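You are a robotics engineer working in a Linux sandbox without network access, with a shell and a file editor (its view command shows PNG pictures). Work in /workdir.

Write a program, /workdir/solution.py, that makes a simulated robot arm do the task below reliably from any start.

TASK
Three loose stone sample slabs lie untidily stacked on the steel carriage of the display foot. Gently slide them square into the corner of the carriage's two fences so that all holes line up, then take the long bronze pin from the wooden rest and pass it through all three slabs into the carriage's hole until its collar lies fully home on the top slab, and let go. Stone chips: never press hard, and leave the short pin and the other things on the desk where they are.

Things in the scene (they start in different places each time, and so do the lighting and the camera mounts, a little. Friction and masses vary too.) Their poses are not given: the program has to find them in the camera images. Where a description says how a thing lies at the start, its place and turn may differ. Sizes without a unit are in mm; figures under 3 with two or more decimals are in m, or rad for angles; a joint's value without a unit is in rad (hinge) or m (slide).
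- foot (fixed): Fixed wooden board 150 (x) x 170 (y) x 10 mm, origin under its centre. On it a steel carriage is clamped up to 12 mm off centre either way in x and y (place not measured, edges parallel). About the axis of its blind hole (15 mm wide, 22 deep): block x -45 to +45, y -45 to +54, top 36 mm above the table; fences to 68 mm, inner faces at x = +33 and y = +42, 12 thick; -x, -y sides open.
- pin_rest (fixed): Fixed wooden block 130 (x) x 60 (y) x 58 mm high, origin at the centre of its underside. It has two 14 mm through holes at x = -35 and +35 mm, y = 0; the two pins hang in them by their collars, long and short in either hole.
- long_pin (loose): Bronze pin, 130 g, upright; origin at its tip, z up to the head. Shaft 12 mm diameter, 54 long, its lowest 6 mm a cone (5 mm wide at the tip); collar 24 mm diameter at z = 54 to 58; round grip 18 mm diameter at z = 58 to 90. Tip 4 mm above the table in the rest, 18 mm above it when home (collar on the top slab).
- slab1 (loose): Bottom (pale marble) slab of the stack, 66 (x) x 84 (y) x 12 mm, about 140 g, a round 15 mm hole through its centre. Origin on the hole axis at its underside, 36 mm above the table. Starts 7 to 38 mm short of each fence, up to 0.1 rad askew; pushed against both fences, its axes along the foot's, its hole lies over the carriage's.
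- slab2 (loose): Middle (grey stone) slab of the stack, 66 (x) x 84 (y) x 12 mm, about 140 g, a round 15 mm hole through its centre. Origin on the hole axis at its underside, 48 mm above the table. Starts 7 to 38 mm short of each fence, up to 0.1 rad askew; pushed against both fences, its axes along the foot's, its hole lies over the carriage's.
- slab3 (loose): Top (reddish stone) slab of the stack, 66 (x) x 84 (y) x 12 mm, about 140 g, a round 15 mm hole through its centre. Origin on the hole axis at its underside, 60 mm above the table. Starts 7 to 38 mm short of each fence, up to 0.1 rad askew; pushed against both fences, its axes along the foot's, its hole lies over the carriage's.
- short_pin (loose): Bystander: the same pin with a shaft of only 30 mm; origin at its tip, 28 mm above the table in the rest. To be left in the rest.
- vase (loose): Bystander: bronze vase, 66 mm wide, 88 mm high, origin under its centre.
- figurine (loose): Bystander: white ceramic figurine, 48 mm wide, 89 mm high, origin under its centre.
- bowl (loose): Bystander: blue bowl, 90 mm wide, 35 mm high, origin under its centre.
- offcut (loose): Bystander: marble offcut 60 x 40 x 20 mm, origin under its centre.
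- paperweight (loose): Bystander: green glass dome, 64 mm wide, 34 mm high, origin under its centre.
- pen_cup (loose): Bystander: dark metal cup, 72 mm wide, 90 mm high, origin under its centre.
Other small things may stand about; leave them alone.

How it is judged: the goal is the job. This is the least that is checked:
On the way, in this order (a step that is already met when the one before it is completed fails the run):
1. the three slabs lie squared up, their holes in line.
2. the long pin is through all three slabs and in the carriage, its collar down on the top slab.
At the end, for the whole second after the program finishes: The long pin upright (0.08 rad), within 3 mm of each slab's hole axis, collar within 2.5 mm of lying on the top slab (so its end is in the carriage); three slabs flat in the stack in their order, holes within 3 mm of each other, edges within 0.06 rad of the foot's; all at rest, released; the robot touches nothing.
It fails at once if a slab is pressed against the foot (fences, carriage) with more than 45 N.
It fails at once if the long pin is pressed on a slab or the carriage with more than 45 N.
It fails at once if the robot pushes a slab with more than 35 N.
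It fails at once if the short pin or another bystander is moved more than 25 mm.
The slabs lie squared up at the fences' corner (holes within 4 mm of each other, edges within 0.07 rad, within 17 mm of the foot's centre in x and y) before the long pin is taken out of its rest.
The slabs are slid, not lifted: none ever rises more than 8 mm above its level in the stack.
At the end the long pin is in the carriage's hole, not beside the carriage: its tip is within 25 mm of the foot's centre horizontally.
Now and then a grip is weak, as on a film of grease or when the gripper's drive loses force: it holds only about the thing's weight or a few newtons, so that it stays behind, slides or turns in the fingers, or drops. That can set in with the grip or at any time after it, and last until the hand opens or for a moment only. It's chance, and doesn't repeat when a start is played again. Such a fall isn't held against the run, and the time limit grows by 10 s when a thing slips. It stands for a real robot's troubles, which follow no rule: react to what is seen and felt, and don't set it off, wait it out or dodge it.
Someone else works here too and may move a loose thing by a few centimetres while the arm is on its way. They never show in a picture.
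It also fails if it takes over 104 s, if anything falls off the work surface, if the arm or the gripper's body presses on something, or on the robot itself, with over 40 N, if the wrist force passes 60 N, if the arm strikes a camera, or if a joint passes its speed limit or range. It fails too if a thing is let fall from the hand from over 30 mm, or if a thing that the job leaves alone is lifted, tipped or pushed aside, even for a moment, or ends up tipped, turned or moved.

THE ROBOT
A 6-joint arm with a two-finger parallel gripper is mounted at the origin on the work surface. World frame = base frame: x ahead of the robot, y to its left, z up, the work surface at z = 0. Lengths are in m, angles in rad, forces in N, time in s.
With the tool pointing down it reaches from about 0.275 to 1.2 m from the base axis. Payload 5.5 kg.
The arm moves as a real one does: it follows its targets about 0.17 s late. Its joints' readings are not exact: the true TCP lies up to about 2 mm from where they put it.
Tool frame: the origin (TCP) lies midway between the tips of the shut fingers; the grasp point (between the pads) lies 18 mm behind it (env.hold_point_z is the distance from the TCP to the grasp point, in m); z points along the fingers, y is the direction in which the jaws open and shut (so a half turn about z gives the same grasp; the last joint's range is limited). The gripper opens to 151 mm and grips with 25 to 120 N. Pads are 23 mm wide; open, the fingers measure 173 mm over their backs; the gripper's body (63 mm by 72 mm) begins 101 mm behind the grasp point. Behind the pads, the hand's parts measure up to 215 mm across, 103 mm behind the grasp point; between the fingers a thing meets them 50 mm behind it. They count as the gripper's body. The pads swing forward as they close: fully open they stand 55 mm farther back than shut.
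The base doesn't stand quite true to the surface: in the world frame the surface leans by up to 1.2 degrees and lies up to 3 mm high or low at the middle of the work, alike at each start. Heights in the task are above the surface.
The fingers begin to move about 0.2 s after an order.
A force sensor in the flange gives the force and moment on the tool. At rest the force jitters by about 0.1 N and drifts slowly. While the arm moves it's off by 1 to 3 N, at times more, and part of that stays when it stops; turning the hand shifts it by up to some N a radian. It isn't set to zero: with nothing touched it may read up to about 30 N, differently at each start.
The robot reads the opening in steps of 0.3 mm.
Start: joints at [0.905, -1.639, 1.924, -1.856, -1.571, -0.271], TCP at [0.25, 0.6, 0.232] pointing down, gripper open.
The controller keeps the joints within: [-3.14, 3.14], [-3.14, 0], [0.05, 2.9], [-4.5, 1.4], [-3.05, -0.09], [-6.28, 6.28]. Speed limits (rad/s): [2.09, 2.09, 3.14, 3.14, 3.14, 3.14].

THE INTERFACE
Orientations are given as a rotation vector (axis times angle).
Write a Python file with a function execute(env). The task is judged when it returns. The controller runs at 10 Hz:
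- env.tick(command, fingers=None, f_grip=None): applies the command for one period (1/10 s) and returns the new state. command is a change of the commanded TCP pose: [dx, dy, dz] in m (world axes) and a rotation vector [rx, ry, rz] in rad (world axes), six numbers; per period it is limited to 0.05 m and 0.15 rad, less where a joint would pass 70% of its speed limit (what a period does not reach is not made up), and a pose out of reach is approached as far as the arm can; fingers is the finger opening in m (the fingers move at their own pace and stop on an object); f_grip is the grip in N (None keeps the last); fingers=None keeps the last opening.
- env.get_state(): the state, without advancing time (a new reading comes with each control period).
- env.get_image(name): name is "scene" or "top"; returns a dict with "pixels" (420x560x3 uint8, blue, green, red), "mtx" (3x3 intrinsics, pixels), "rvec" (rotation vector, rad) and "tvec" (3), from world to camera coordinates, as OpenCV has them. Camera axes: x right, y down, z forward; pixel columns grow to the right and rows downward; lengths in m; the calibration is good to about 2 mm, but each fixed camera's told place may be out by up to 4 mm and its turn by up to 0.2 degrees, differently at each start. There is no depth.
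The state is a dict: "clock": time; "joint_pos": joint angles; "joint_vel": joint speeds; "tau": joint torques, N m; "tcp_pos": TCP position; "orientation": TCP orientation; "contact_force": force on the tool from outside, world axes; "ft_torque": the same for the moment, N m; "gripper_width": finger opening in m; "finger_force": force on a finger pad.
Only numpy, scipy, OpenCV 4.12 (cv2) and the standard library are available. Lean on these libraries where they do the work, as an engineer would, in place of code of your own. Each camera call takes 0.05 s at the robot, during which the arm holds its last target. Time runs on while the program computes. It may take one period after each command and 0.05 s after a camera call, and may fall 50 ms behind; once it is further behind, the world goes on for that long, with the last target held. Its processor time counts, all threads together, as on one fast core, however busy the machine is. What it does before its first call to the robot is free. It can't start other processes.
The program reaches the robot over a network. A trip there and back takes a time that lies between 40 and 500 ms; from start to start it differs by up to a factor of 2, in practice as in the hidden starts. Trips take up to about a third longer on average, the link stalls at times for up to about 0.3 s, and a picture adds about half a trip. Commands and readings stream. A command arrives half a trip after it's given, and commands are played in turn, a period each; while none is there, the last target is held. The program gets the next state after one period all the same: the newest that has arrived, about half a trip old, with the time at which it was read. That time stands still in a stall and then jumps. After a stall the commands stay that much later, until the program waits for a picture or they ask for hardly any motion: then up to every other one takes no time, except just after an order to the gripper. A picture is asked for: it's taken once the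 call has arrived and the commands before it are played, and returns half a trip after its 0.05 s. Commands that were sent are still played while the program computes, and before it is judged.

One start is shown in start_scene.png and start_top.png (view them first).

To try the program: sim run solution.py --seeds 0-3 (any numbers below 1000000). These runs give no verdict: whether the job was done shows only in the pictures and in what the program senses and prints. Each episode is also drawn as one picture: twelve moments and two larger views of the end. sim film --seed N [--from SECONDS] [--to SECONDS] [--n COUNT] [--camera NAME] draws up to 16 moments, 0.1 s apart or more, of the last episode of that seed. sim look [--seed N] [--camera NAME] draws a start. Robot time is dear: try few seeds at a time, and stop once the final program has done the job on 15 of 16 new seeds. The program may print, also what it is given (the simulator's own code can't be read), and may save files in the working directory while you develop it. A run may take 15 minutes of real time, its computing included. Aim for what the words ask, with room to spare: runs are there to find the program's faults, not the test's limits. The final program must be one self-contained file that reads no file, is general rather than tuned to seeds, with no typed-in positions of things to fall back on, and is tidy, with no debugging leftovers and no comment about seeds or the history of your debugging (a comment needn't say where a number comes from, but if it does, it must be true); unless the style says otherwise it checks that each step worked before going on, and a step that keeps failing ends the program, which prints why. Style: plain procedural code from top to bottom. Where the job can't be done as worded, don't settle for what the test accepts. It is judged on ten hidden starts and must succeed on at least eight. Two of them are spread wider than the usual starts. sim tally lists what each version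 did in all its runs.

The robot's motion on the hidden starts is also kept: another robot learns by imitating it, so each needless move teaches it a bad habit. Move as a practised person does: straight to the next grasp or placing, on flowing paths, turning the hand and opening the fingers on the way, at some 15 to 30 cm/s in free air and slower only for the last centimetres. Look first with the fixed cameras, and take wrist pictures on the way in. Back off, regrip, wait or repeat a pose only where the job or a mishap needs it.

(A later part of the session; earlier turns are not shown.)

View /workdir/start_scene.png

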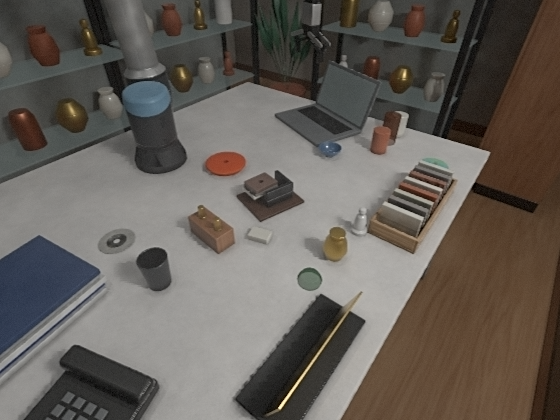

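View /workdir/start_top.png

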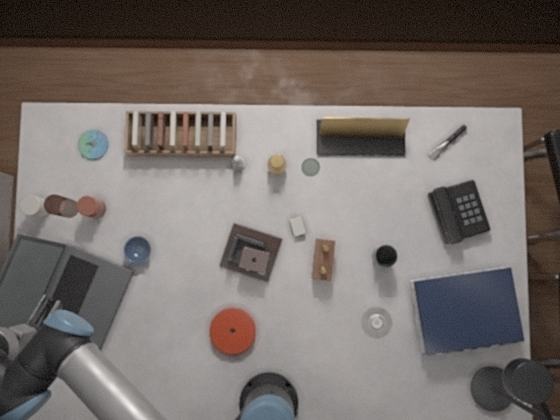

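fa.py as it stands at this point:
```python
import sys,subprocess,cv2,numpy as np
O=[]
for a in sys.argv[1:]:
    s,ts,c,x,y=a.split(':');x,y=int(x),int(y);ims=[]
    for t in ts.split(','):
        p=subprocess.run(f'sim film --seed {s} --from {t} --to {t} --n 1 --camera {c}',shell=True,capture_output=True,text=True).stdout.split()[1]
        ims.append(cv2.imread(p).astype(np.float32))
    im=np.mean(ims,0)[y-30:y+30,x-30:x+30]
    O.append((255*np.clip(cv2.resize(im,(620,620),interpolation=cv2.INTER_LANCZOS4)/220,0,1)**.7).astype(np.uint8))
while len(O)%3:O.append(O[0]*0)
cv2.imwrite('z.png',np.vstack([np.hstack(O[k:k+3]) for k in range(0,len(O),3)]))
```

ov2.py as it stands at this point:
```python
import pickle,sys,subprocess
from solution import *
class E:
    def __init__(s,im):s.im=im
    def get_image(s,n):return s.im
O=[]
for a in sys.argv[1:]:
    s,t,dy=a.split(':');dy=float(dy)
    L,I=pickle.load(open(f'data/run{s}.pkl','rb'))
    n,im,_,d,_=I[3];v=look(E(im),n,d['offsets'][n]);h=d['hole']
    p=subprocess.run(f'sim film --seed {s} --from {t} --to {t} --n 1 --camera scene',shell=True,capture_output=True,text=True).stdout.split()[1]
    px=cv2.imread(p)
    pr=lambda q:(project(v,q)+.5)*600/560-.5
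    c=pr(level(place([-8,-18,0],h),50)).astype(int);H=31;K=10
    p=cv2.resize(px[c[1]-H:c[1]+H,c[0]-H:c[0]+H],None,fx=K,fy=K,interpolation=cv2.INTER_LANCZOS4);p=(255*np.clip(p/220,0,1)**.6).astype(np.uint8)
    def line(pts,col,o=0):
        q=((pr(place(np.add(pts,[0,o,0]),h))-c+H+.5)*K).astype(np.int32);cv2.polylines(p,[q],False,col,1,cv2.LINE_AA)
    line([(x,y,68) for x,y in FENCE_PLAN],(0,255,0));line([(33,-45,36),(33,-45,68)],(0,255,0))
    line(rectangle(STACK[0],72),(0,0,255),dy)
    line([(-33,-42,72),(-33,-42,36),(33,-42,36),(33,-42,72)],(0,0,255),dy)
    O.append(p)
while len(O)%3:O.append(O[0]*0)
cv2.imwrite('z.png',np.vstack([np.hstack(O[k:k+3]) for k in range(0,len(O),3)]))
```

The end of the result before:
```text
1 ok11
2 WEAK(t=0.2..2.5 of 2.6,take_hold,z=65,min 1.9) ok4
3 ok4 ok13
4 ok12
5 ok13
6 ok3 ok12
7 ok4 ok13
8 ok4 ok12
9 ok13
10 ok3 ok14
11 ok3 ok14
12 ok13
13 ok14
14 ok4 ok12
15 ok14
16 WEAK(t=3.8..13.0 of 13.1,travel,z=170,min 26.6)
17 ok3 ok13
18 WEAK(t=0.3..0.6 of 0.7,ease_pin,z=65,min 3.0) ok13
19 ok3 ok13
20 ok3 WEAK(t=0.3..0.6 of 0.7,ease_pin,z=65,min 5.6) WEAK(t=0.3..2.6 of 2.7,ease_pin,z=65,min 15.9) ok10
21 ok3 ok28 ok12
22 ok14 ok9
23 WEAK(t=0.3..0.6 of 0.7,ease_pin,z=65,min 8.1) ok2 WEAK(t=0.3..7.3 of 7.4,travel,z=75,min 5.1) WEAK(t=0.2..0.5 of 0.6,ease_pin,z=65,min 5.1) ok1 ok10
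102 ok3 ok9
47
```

```bash
cd /workdir && sed -n '/the pins$/,$p' solution.py; awk 'length>120' solution.py; grep -n "DEV\|seed" solution.py; for n in $(grep -oE '^[A-Z_]+ =|^def [a-z_]+' solution.py | sed 's/def //; s/ =//'); do [ $(grep -cw $n solution.py) -lt 2 ] && echo unused $n; done; sim run solution.py --seeds 200-207
```

```text
# ---------------------------------------------------------------- the pins

def grip_is_firm(arm):
    return arm.squeeze > 0.6 * GRIP and arm.width > EMPTY


def close_on_pin(arm):
    tick(arm, opening=EMPTY - 4)
    return wait_until(arm, lambda: grip_is_firm(arm), 14)


def clear_of(arm):
    return [(level(arm.goal, max(arm.goal[2], CLEAR_HEIGHT + 5)), 150)]


def pin_spots(desk):
    return place([(-35, 0, 0), (35, 0, 0)], desk.rest)


def grip_pin(arm, spot, legs):
    """Comes down over a pin in the rest, unless already there, and closes on it."""
    way_in = legs + [(level(spot, CLEAR_HEIGHT), 250)] if np.linalg.norm((arm.goal - spot)[:2]) > 5 else []
    travel(arm, way_in + [(level(spot, REST_TOP + ABOVE_COLLAR), 100)])
    arrive(arm)
    zero_force(arm)
    return close_on_pin(arm)


def ease_pin(arm):
    """Eases the gripped pin's collar just off the rest and its shaft off the hole's wall."""
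    tick(arm, arm.goal + 1.4 * UP)
    for count in range(25):
        if not grip_is_firm(arm):
            break
        if count >= 3 and np.linalg.norm(arm.force[:2]) < 0.6:
            return True
        tick(arm, arm.goal + give_way(arm, 0.045))
    return False


def rocking_play(arm):
    """The angle through which the held pin swings in its hole, felt no further than needed.

    Infinite if that is more than a long pin's; None if the grip failed meanwhile.
    """
    upright, origin = arm.rotation, arm.goal
    hinge = upright.apply([1, 0, 0])
    pivot = level(origin, REST_TOP + 10)  # above the hole's mouth, so that only the tip meets the wall

    def tilt(angle):
        swing = Rotation.from_rotvec(angle * hinge)
        tick(arm, pivot + swing.apply(origin - pivot), swing * upright)

    angle, play, firm = 0.0, 0.0, True
    for way in (1, -1):
        limit = LONG_PLAY - max(play, 0.005)
        for _ in range(60):
            reached = way * (arm.turned * upright.inv()).as_rotvec() @ hinge
            load = -way * arm.force @ np.cross(UP, hinge) - HAND_SAG * reached
            firm = firm and grip_is_firm(arm)
            if load > TOUCH or reached > limit - 0.002 or not firm:
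                break
            angle = way * min(way * angle + (0.02 if way * angle < 0 else 0.006), limit, max(reached, 0) + 0.025)
            tilt(angle)
        play += reached - (load - TOUCH) / ROCK_STIFFNESS if load > TOUCH else np.inf
        if play > LONG_PLAY or not firm:
            break
    for share in (0.6, 0.25, 0.0):
        tilt(share * angle)
    return play if firm else None


def set_back(arm):
    """Leaves a pin that was only eased up where it was."""
    tick(arm, level(arm.goal, REST_TOP + ABOVE_COLLAR + 0.3))
    let_go(arm)


def lower_pin(arm, top, slid, doubt):
    """Passes the held pin into the hole under it until it bears; returns the collar's height over the hole's top.

    The pin hangs lower in the fingers than it was gripped by slid, and perhaps by as much as doubt more.
    """
    zero_force(arm)
    allowed, rubbing = 20.0, 0
    for _ in range(300):
        gap, load = arm.at[2] - ABOVE_COLLAR - slid - top, arm.force[2]
        rubbing = rubbing + 1 if load > 5 else 0
        stalled = load > FIRM_SEAT and (rubbing > 5 or load > FIRM_SEAT + 8)
        if (rubbing and gap < 0.8) or stalled or arm.width < EMPTY or gap + slid < -1.5:
            break
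        if not grip_is_firm(arm):
            doubt = GRIP_LENGTH
        # When the cone meets a rim, the hand slows and follows it sideways, or the pin would tilt and bind.
        aside = np.linalg.norm(arm.force[:2])
        allowed = 1.0 if rubbing else min(1.3 * allowed, 1.5 if aside > 1 else 20)
        entering = 3.0 + 0.6 * max(0, gap - doubt - SHAFT, SHAFT - 7 - gap)
        seating = 1.0 + 0.45 * max(0, gap - doubt - 2.5)
        lead = min(allowed, entering, seating, 6 if gap < SHAFT else 20)
        if rubbing > 1:
            height = arm.goal[2] - 0.013 * (FIRM_SEAT + 4 - load)
        else:
            height = np.clip(arm.at[2] - lead, arm.goal[2] - 6, np.inf if rubbing else arm.goal[2])
        tick(arm, level(arm.goal + give_way(arm, 0.13), height))
    tick(arm, level(arm.goal, arm.at[2] + 0.1))
    return gap


def feel_collar(arm):
    """Runs the loosened fingers down the pin's head to its collar; returns the collar's height over the top slab.

    Grips again if the pin is not home.
    """
    tick(arm, opening=LOOSE)
    wait_until(arm, lambda: arm.squeeze < 1)
    gap = lower_pin(arm, STACK_TOP - TIP_CLEARANCE, 0.0, GRIP_LENGTH)
    if gap > HOME:
        travel(arm, [(arm.goal + TIP_CLEARANCE * UP, 20)])
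        close_on_pin(arm)
    return gap


def hover_over(spot, top):
    return level(spot, top + ABOVE_COLLAR + SHAFT + HOVER)


def aim_pin(arm, view, hole):
    """Brings the tip of the hovering pin over the hole; returns how far it has slid, and the doubt about that."""
    tip = arm.goal - (ABOVE_COLLAR + SHAFT) * UP
    error = find_tip(view, tip)
    if error is None:
        return 0.0, GRIP_LENGTH
    across = np.cross(UP, view["eye"] - tip)
    across /= np.linalg.norm(across)
    miss = (tip + error - hole) @ across
    # The pads centre the pin between them: it can only be out along their width.
    pad_width = arm.rotation.apply([1, 0, 0])
    if abs(miss) > 3.5 and abs(pad_width @ across) > 0.4:
        travel(arm, [(arm.goal - pad_width * (miss - 2 * np.sign(miss)) / (pad_width @ across), 40)])
    drop = -error[2]
    return (max(0.0, drop - 4), 9.0) if drop > 2.5 else (0.0, 0.0)


def insert_pin(arm, desk):
    """From the hover over the stack, passes the pin home; False if the way is not clear and it is still held."""
    for _ in range(2):
        arrive(arm)
        view = look(arm.env, "scene", desk.offsets["scene"])
        seen = find_slab_hole(view, desk.hole)
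        if seen is not None and np.linalg.norm((seen - desk.hole)[:2]) > 7:
            desk.slab = level(seen, desk.hole[2])
            break
        slid, doubt = aim_pin(arm, view, level(desk.hole, 0) if seen is None else seen)
        gap = lower_pin(arm, STACK_TOP, slid, doubt)
        if HOME < gap < GRIP_LENGTH and arm.width > EMPTY:
            print("The pin stopped early or has slid in the fingers; feeling for its collar.")
            gap = feel_collar(arm)
        print(f"The pin stopped with its collar reckoned {gap:.1f} mm above the top slab.")
        if gap <= HOME or arm.width < EMPTY:
            return True
        print("That is too early; drawing it out to look.")
        if not travel(arm, [(hover_over(arm.goal, STACK_TOP), 80)], stop=lambda: arm.width < EMPTY):
            return True
    return False


def return_pin(arm, doubt):
    if lower_pin(arm, REST_TOP, 0.0, doubt) > GRIP_LENGTH and arm.width > EMPTY:
        raise RuntimeError("the pin does not go back into the rest")
    let_go(arm)


def carry_pin(arm, desk):
    """Takes the held pin to the stack, or back into the rest if that goes wrong, and lets go.

    False if the slabs turned out not to be square.
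    """
    spot = arm.goal

    def slipping():
        over_rest = np.linalg.norm((arm.goal - spot)[:2]) < 2
        return arm.width < EMPTY or (over_rest and not grip_is_firm(arm))

    way = [(hover_over(spot, STACK_TOP + 12), 130), (hover_over(desk.hole, STACK_TOP), 220)]
    if not travel(arm, way, stop=slipping):
        print("The grip failed on the way.")
        return_pin(arm, GRIP_LENGTH)
        return True
    if insert_pin(arm, desk):
        let_go(arm)
        return True
    print("The holes are not in line; taking the pin back.")
    travel(arm, [(hover_over(spot, STACK_TOP), 220)])
    arrive(arm)
    return_pin(arm, 8.0)
    return False


def do_job(env):
    arm = connect(env)
    desk = survey(env)
    square, known_long, side, legs = False, False, None, []

    for _ in range(7):
        if not square:
            legs = square_slabs(arm, desk, legs)
            if side is None:
                side = np.linalg.norm(pin_spots(desk) - arm.goal, axis=1).argmin()
            travel(arm, legs + [(level(pin_spots(desk)[side], CLEAR_HEIGHT), 250)])
            square, legs = slabs_are_square(arm, desk), []
            if not square:
                print("The slabs are not square.")
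                continue

        held = grip_pin(arm, pin_spots(desk)[side], legs) and ease_pin(arm)
        if held and not known_long:
            play = rocking_play(arm)
            held = play is not None
            known_long = held and play <= LONG_PLAY
        if not (held and known_long):
            print("That is the short pin." if held else "No firm grip.")
            set_back(arm)
            side, legs = 1 - side if held else side, clear_of(arm)
            continue

        square, legs = carry_pin(arm, desk), []
        travel(arm, [(level(arm.goal, max(arm.goal[2], 150)), 150)])
        view = look(env, "scene", desk.offsets["scene"])
        if pin_stands(view, level(desk.hole, 0), STACK_TOP):
            print("The slabs are pinned.")
            return
        if not pin_stands(view, pin_spots(desk)[side], REST_TOP):
            raise RuntimeError("the pin is neither home nor in the rest")
    raise RuntimeError("too many tries")


def execute(env):
    try:
        do_job(env)
    except RuntimeError as reason:
        print("Stopped:", reason)
unused execute
seed 200: ran (43.13 s, 0.34 s of it while the program computed)
  peaks (forces smoothed over 0.04 s; joint_speed as a share of its limit): {'wrist_N': 24.53, 'joint_speed': 0.43}
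  printed:
    The pin stopped with its collar reckoned 0.1 mm above the top slab.
    The slabs are pinned.
seed 201: ran (44.98 s, 0.33 s of it while the program computed)
  peaks (forces smoothed over 0.04 s; joint_speed as a share of its limit): {'wrist_N': 17.39, 'joint_speed': 0.41}
  printed:
    That is the short pin.
    The pin stopped with its collar reckoned 0.2 mm above the top slab.
    The slabs are pinned.
seed 202: ran (47.38 s, 0.34 s of it while the program computed)
  peaks (forces smoothed over 0.04 s; joint_speed as a share of its limit): {'wrist_N': 19.72, 'joint_speed': 0.42}
  printed:
    That is the short pin.
    The pin stopped with its collar reckoned 0.7 mm above the top slab.
    The slabs are pinned.
seed 203: ran (38.72 s, 0.38 s of it while the program computed)
  peaks (forces smoothed over 0.04 s; joint_speed as a share of its limit): {'wrist_N': 21.44, 'joint_speed': 0.46}
  printed:
    The pin stopped with its collar reckoned -0.0 mm above the top slab.
    The slabs are pinned.
seed 204: ran (44.18 s, 0.4 s of it while the program computed)
  peaks (forces smoothed over 0.04 s; joint_speed as a share of its limit): {'wrist_N': 18.17, 'joint_speed': 0.43}
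  printed:
    That is the short pin.
    The pin stopped with its collar reckoned -0.0 mm above the top slab.
    The slabs are pinned.
seed 205: ran (36.83 s, 0.33 s of it while the program computed)
  peaks (forces smoothed over 0.04 s; joint_speed as a share of its limit): {'wrist_N': 21.08, 'joint_speed': 0.42}
  printed:
    The pin stopped with its collar reckoned 0.1 mm above the top slab.
    The slabs are pinned.
seed 206: ran (45.48 s, 0.34 s of it while the program computed)
  peaks (forces smoothed over 0.04 s; joint_speed as a share of its limit): {'wrist_N': 22.25, 'joint_speed': 0.42}
  printed:
    The pin stopped early or has slid in the fingers; feeling for its collar.
    The pin stopped with its collar reckoned -0.1 mm above the top slab.
    The slabs are pinned.
seed 207: ran (38.63 s, 0.36 s of it while the program computed)
  peaks (forces smoothed over 0.04 s; joint_speed as a share of its limit): {'wrist_N': 22.26, 'joint_speed': 0.43}
  printed:
    The pin stopped with its collar reckoned 0.1 mm above the top slab.
    The slabs are pinned.
seed 200 drawn, picture: /workdir/pics/film_88_200.png
seed 201 drawn, picture: /workdir/pics/film_88_201.png
seed 202 drawn, picture: /workdir/pics/film_88_202.png
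seed 203 drawn, picture: /workdir/pics/film_88_203.png
seed 204 drawn, picture: /workdir/pics/film_88_204.png
seed 205 drawn, picture: /workdir/pics/film_88_205.png
seed 206 drawn, picture: /workdir/pics/film_88_206.png
seed 207 drawn, picture: /workdir/pics/film_88_207.png
8 run
```

```bash
cd /workdir && sim run solution.py --seeds 208-215 | sed 's/peaks (forces.*limit)://'; sim tally | tail -4
```

View /workdir/pics/film_88_206.png

```text
seed 208: ran (38.84 s, 0.39 s of it while the program computed)
   {'wrist_N': 24.05, 'joint_speed': 0.43}
  printed:
    The pin stopped with its collar reckoned 0.1 mm above the top slab.
    The slabs are pinned.
seed 209: ran (45.01 s, 0.38 s of it while the program computed)
   {'wrist_N': 19.79, 'joint_speed': 0.45}
  printed:
    The grip failed on the way.
    The pin stopped with its collar reckoned 0.1 mm above the top slab.
    The slabs are pinned.
seed 210: ran (45.81 s, 0.38 s of it while the program computed)
   {'wrist_N': 21.77, 'joint_speed': 0.45}
  printed:
    That is the short pin.
    The pin stopped with its collar reckoned 0.1 mm above the top slab.
    The slabs are pinned.
seed 211: ran (38.64 s, 0.38 s of it while the program computed)
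   {'wrist_N': 21.51, 'joint_speed': 0.42}
  printed:
    The pin stopped with its collar reckoned 0.1 mm above the top slab.
    The slabs are pinned.
seed 212: ran (42.4 s, 0.41 s of it while the program computed)
   {'wrist_N': 18.17, 'joint_speed': 0.43}
  printed:
    That is the short pin.
    The pin stopped with its collar reckoned 0.0 mm above the top slab.
    The slabs are pinned.
seed 213: ran (47.18 s, 0.38 s of it while the program computed)
   {'wrist_N': 19.04, 'joint_speed': 0.44}
  printed:
    The pin stopped with its collar reckoned -0.9 mm above the top slab.
    The slabs are pinned.
seed 214: ran (53.9 s, 0.33 s of it while the program computed)
   {'wrist_N': 19.37, 'joint_speed': 0.41}
  printed:
    That is the short pin.
    No firm grip.
    The pin stopped with its collar reckoned 0.1 mm above the top slab.
    The slabs are pinned.
seed 215: ran (38.27 s, 0.34 s of it while the program computed)
   {'wrist_N': 17.49, 'joint_speed': 0.42}
  printed:
    The pin stopped with its collar reckoned -0.0 mm above the top slab.
    The slabs are pinned.
seed 208 drawn, picture: /workdir/pics/film_96_208.png
seed 209 drawn, picture: /workdir/pics/film_96_209.png
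seed 210 drawn, picture: /workdir/pics/film_96_210.png
seed 211 drawn, picture: /workdir/pics/film_96_211.png
seed 212 drawn, picture: /workdir/pics/film_96_212.png
seed 213 drawn, picture: /workdir/pics/film_96_213.png
seed 214 drawn, picture: /workdir/pics/film_96_214.png
seed 215 drawn, picture: /workdir/pics/film_96_215.png
8 run
version 19, solution.py: 8 runs, on seeds 100-107; peak wrist force 38 N, highest fall 0 mm, largest shift of a thing to be left alone 1 mm
version 20, dev.py: 1 runs, on seeds 102; peak wrist force 21 N, highest fall 0 mm, largest shift of a thing to be left alone 0 mm
version 21, dev.py: 2 runs, on seeds 23,102; peak wrist force 26 N, highest fall 0 mm, largest shift of a thing to be left alone 0 mm
version 22, solution.py as it stands: 16 runs, on seeds 200-215; peak wrist force 24 N, highest fall 0 mm, largest shift of a thing to be left alone 1 mm
```

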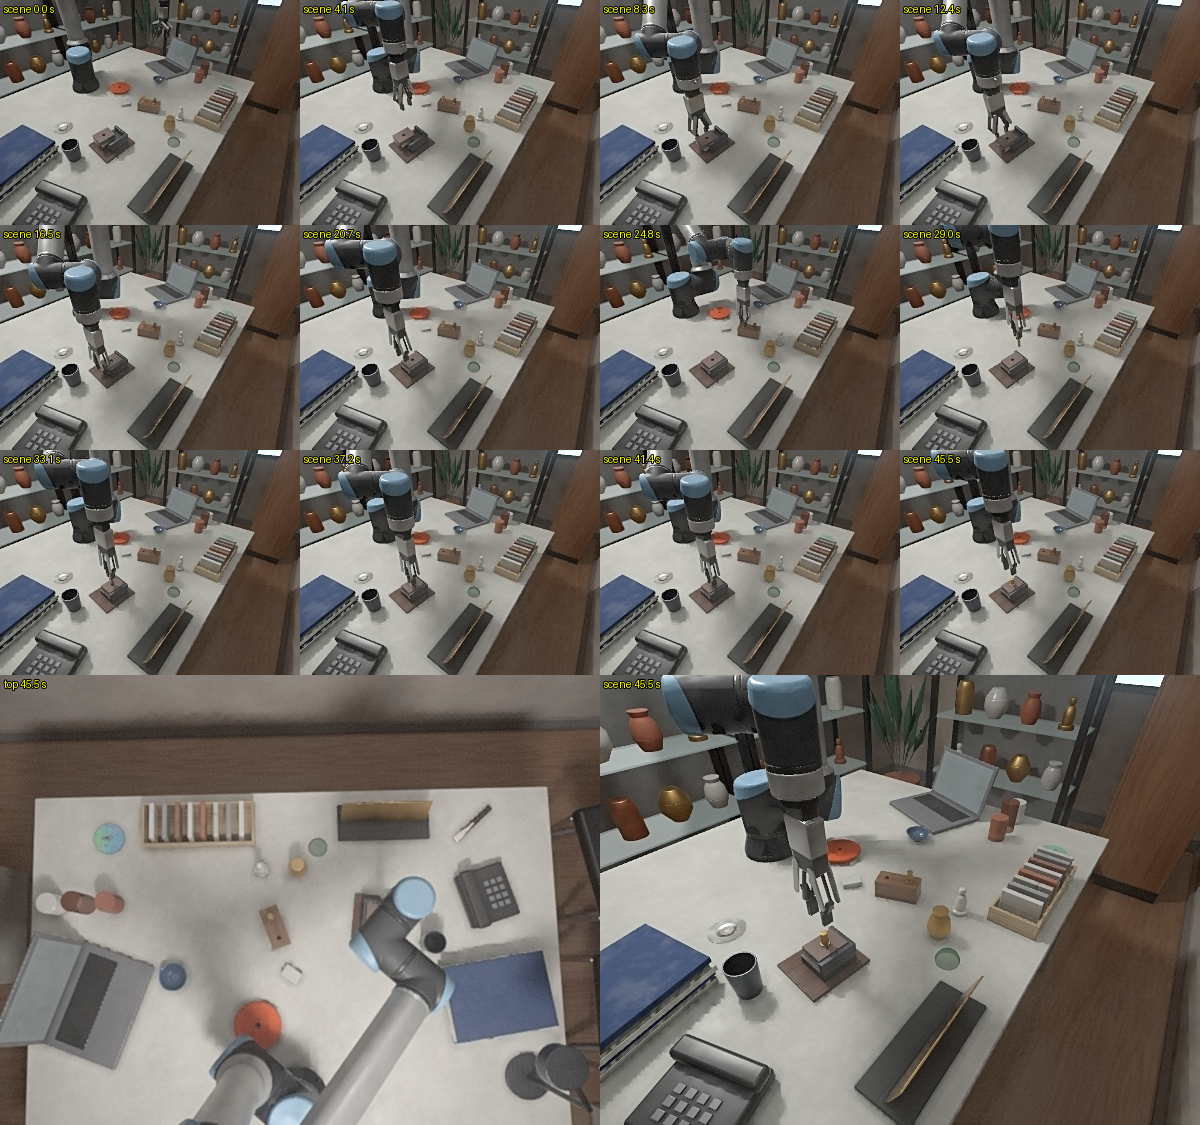

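```bash
cd /workdir && python3 - <<'P'
import cv2,glob,numpy as np
T=[]
for s in range(200,216):
    im=cv2.imread(glob.glob(f'pics/film_*_{s}.png')[0])[675:,600:]
    c=cv2.resize(im[130:350,150:400],None,fx=2,fy=2,interpolation=cv2.INTER_CUBIC);cv2.putText(c,str(s),(5,20),0,.7,(0,0,255),2);T.append(c)
cv2.imwrite('z.png',np.vstack([np.hstack(T[k:k+4]) for k in range(0,16,4)]))
P
```

View /workdir/z.png

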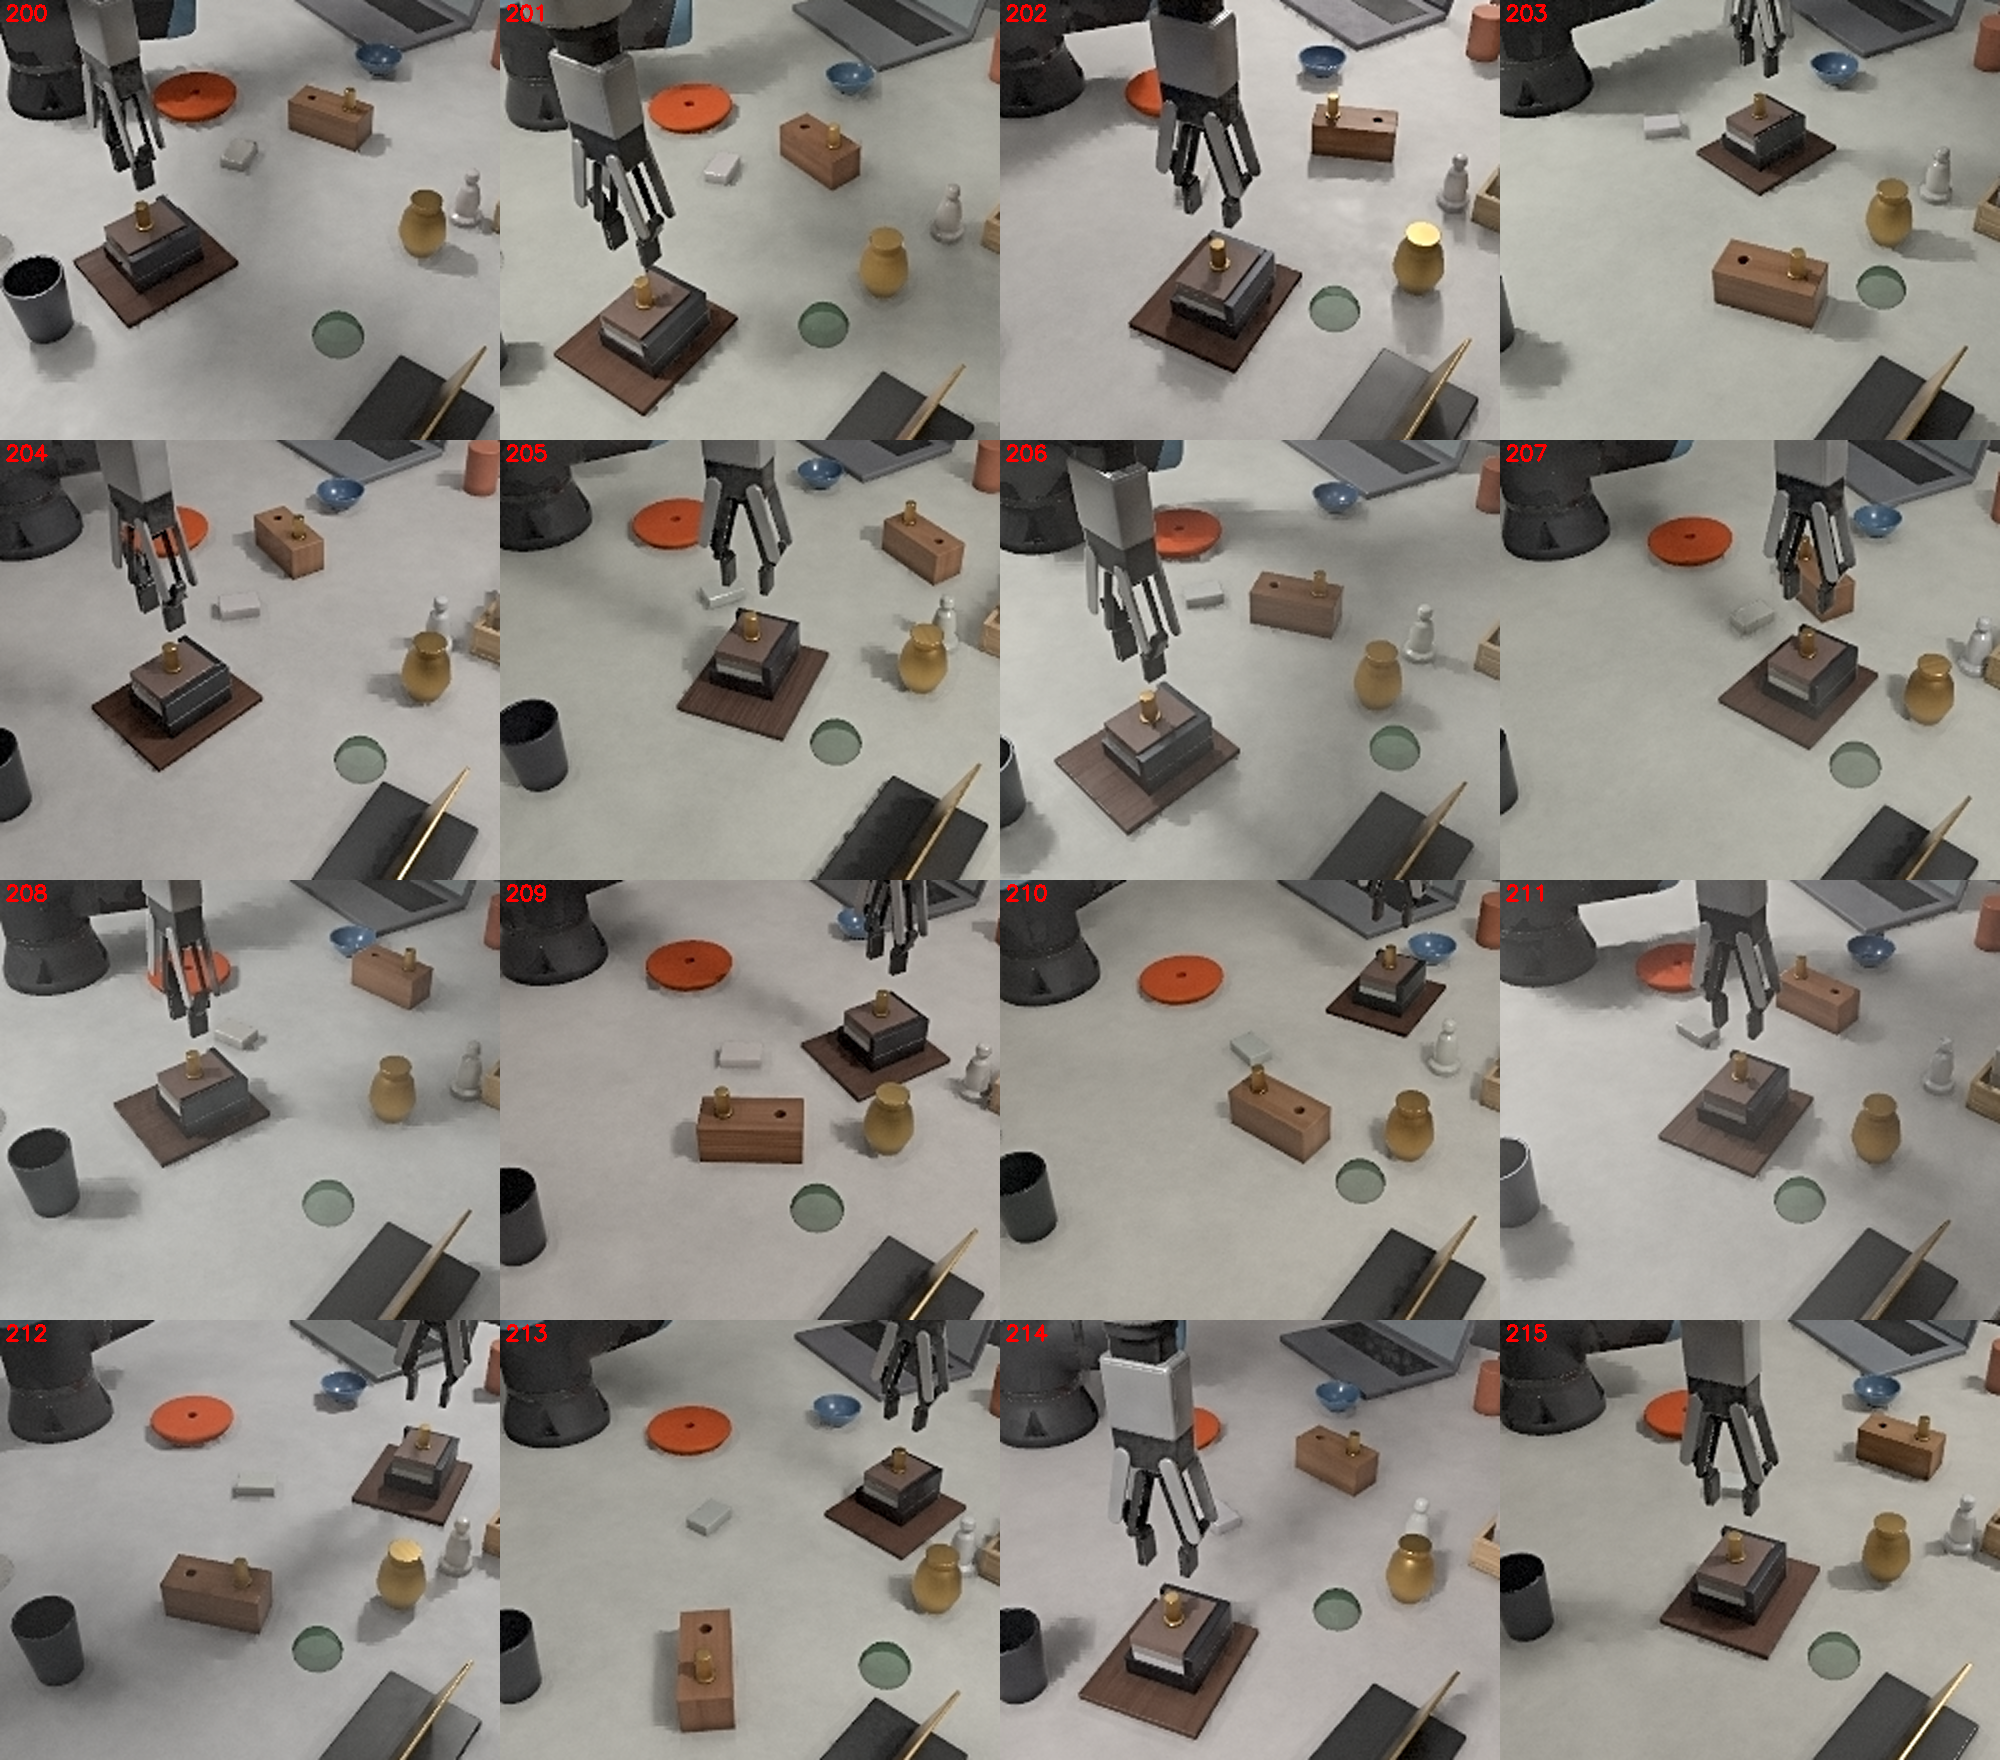

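```bash
cd /workdir && python3 - <<'P'
import cv2,subprocess,numpy as np
T=dict(zip(range(200,216),[43.13,44.98,47.38,38.72,44.18,36.83,45.48,38.63,38.84,45.01,45.81,38.64,42.4,47.18,53.9,38.27]))
P=[(142,215),(643,295),(1217,255),(1760,107),(170,657),(751,627),(1148,707),(1807,643),(193,1065),(882,1003),(1389,957),(1739,1067),(423,1438),(899,1461),(1172,1610),(1735,1547)]
O=[]
for (s,t),(x,y) in zip(T.items(),P):
    t=round({206:30.2,213:30}.get(s,t-8.7),1);x=150+(x%500)//2;y=130+(y%440)//2
    p=subprocess.run(f'sim film --seed {s} --from {t} --to {t} --n 1 --camera scene',shell=True,capture_output=True,text=True).stdout.split()[1]
    c=cv2.resize(cv2.imread(p)[y-50:y+20,x-35:x+35],None,fx=6,fy=6,interpolation=cv2.INTER_CUBIC);cv2.putText(c,f'{s} {t}',(5,20),0,.7,(0,0,255),2);O.append(c)
cv2.imwrite('z.png',np.vstack([np.hstack(O[k:k+4]) for k in range(0,16,4)]))
P
```

View /workdir/z.png

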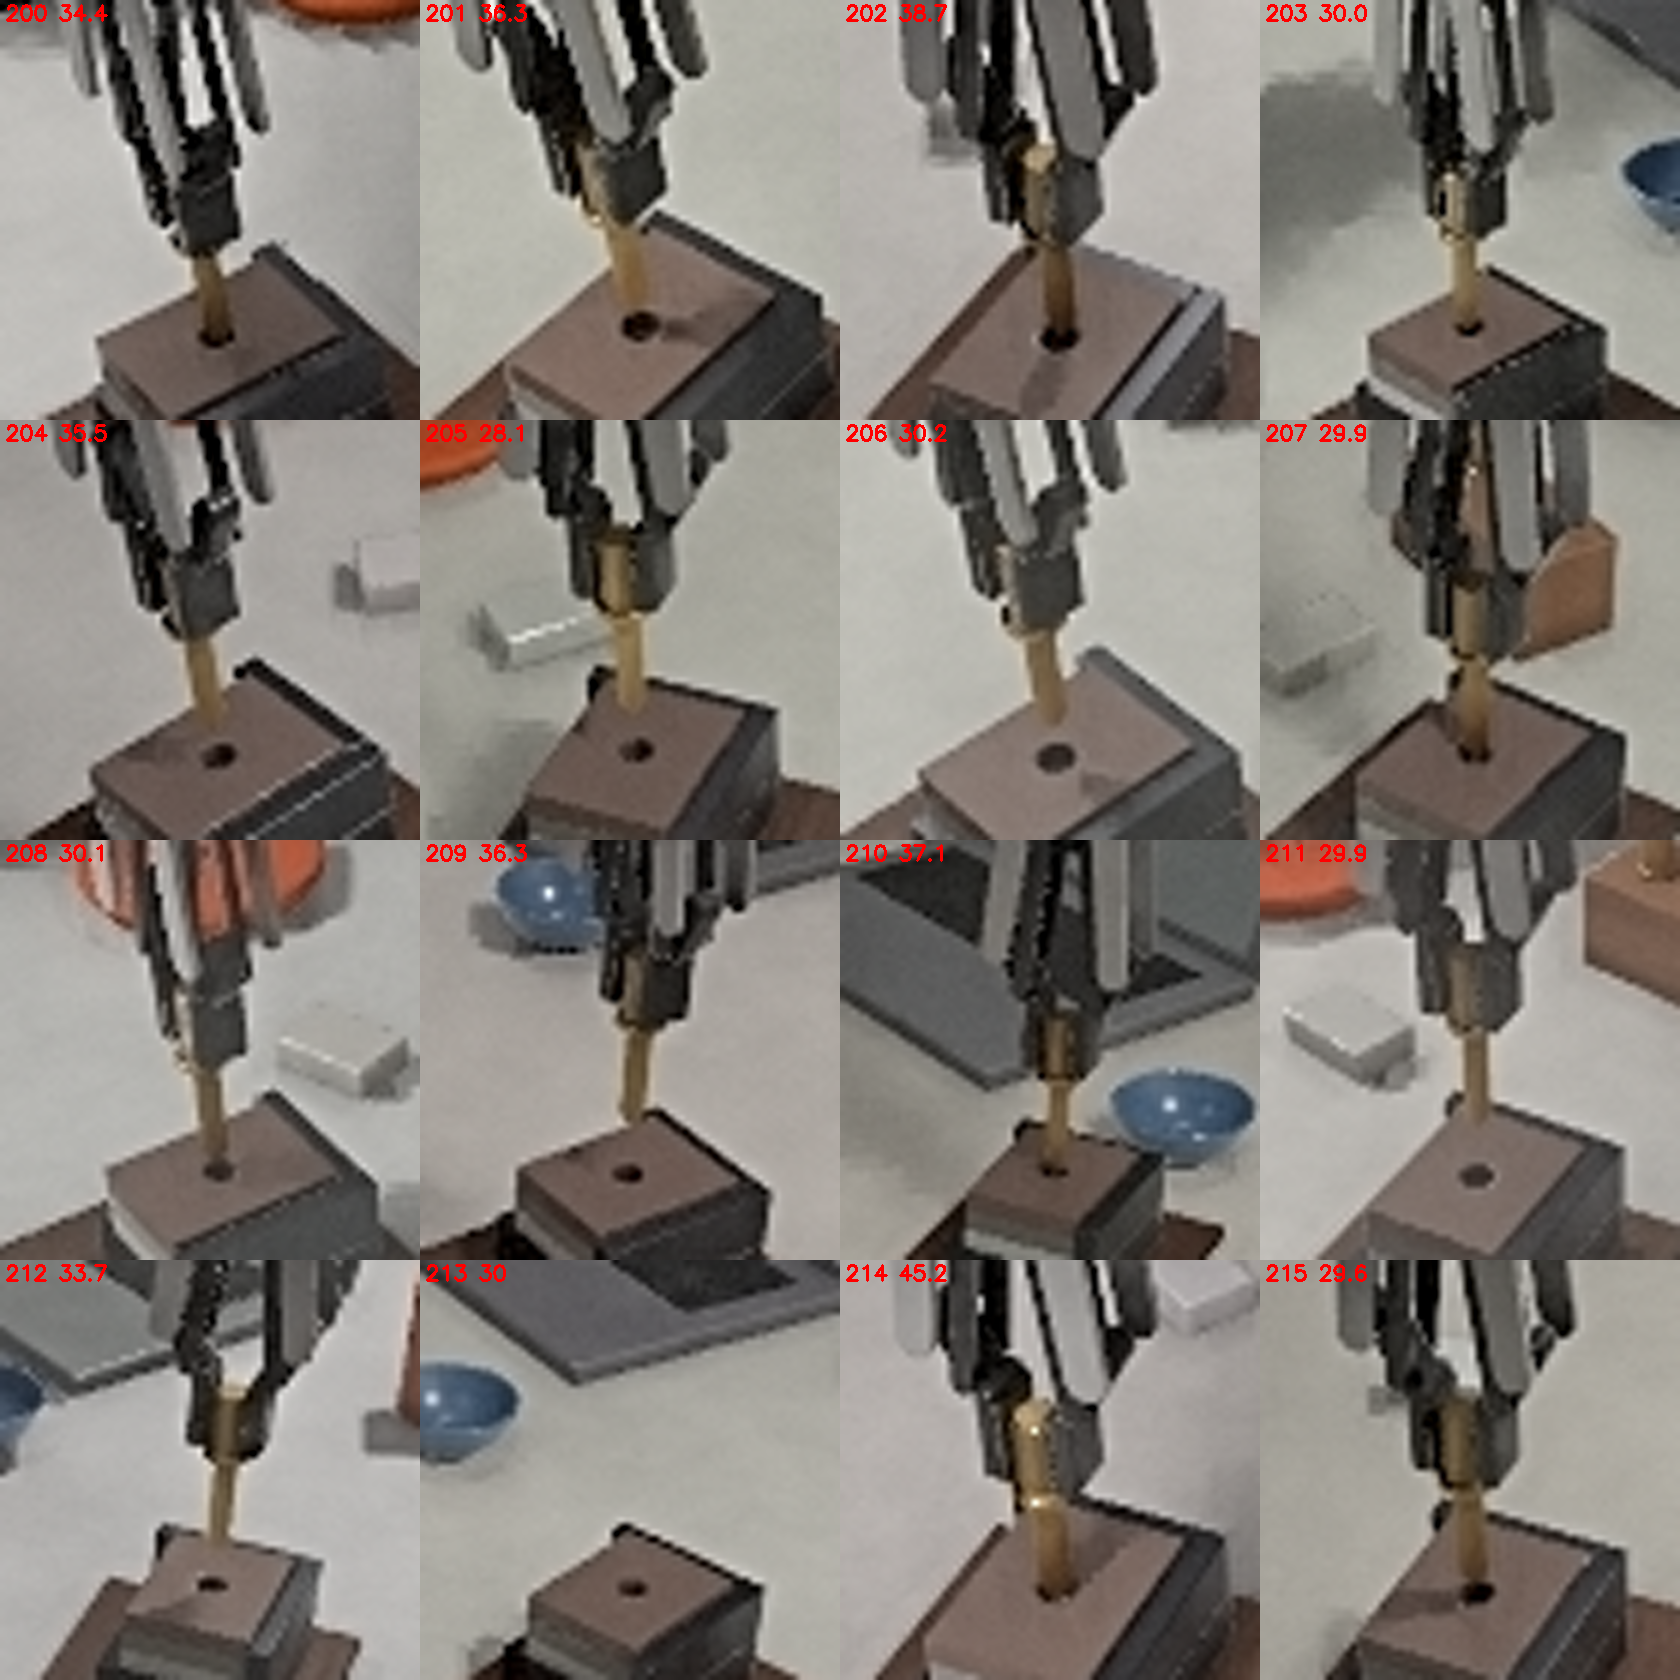

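```bash
cd /workdir && python3 fa.py 213:34:scene:349:172 213:36:scene:349:172 213:38:scene:349:172; grep -c "open(" solution.py; wc -l solution.py
```

View /workdir/z.png

```text
0
697 solution.py
```

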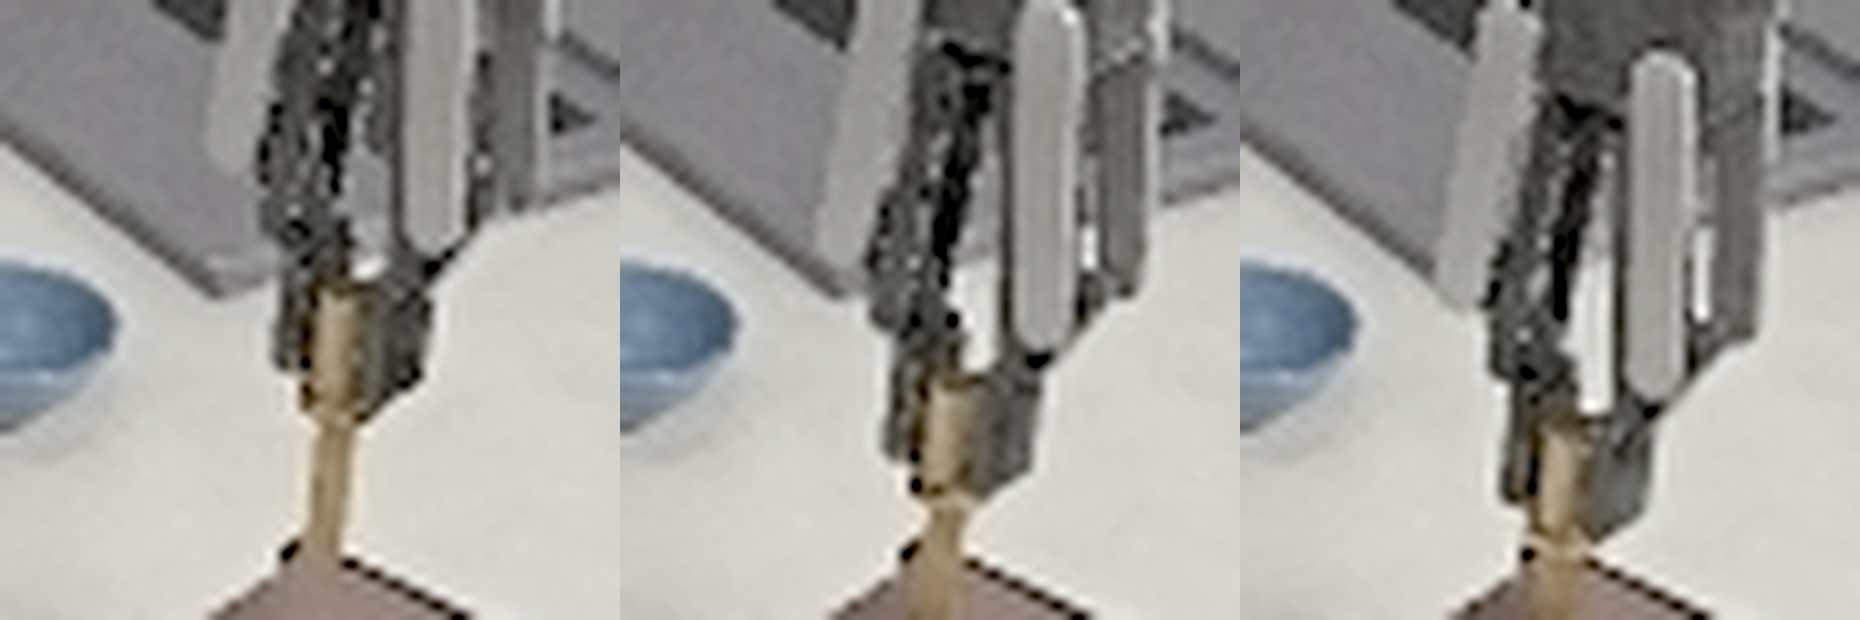

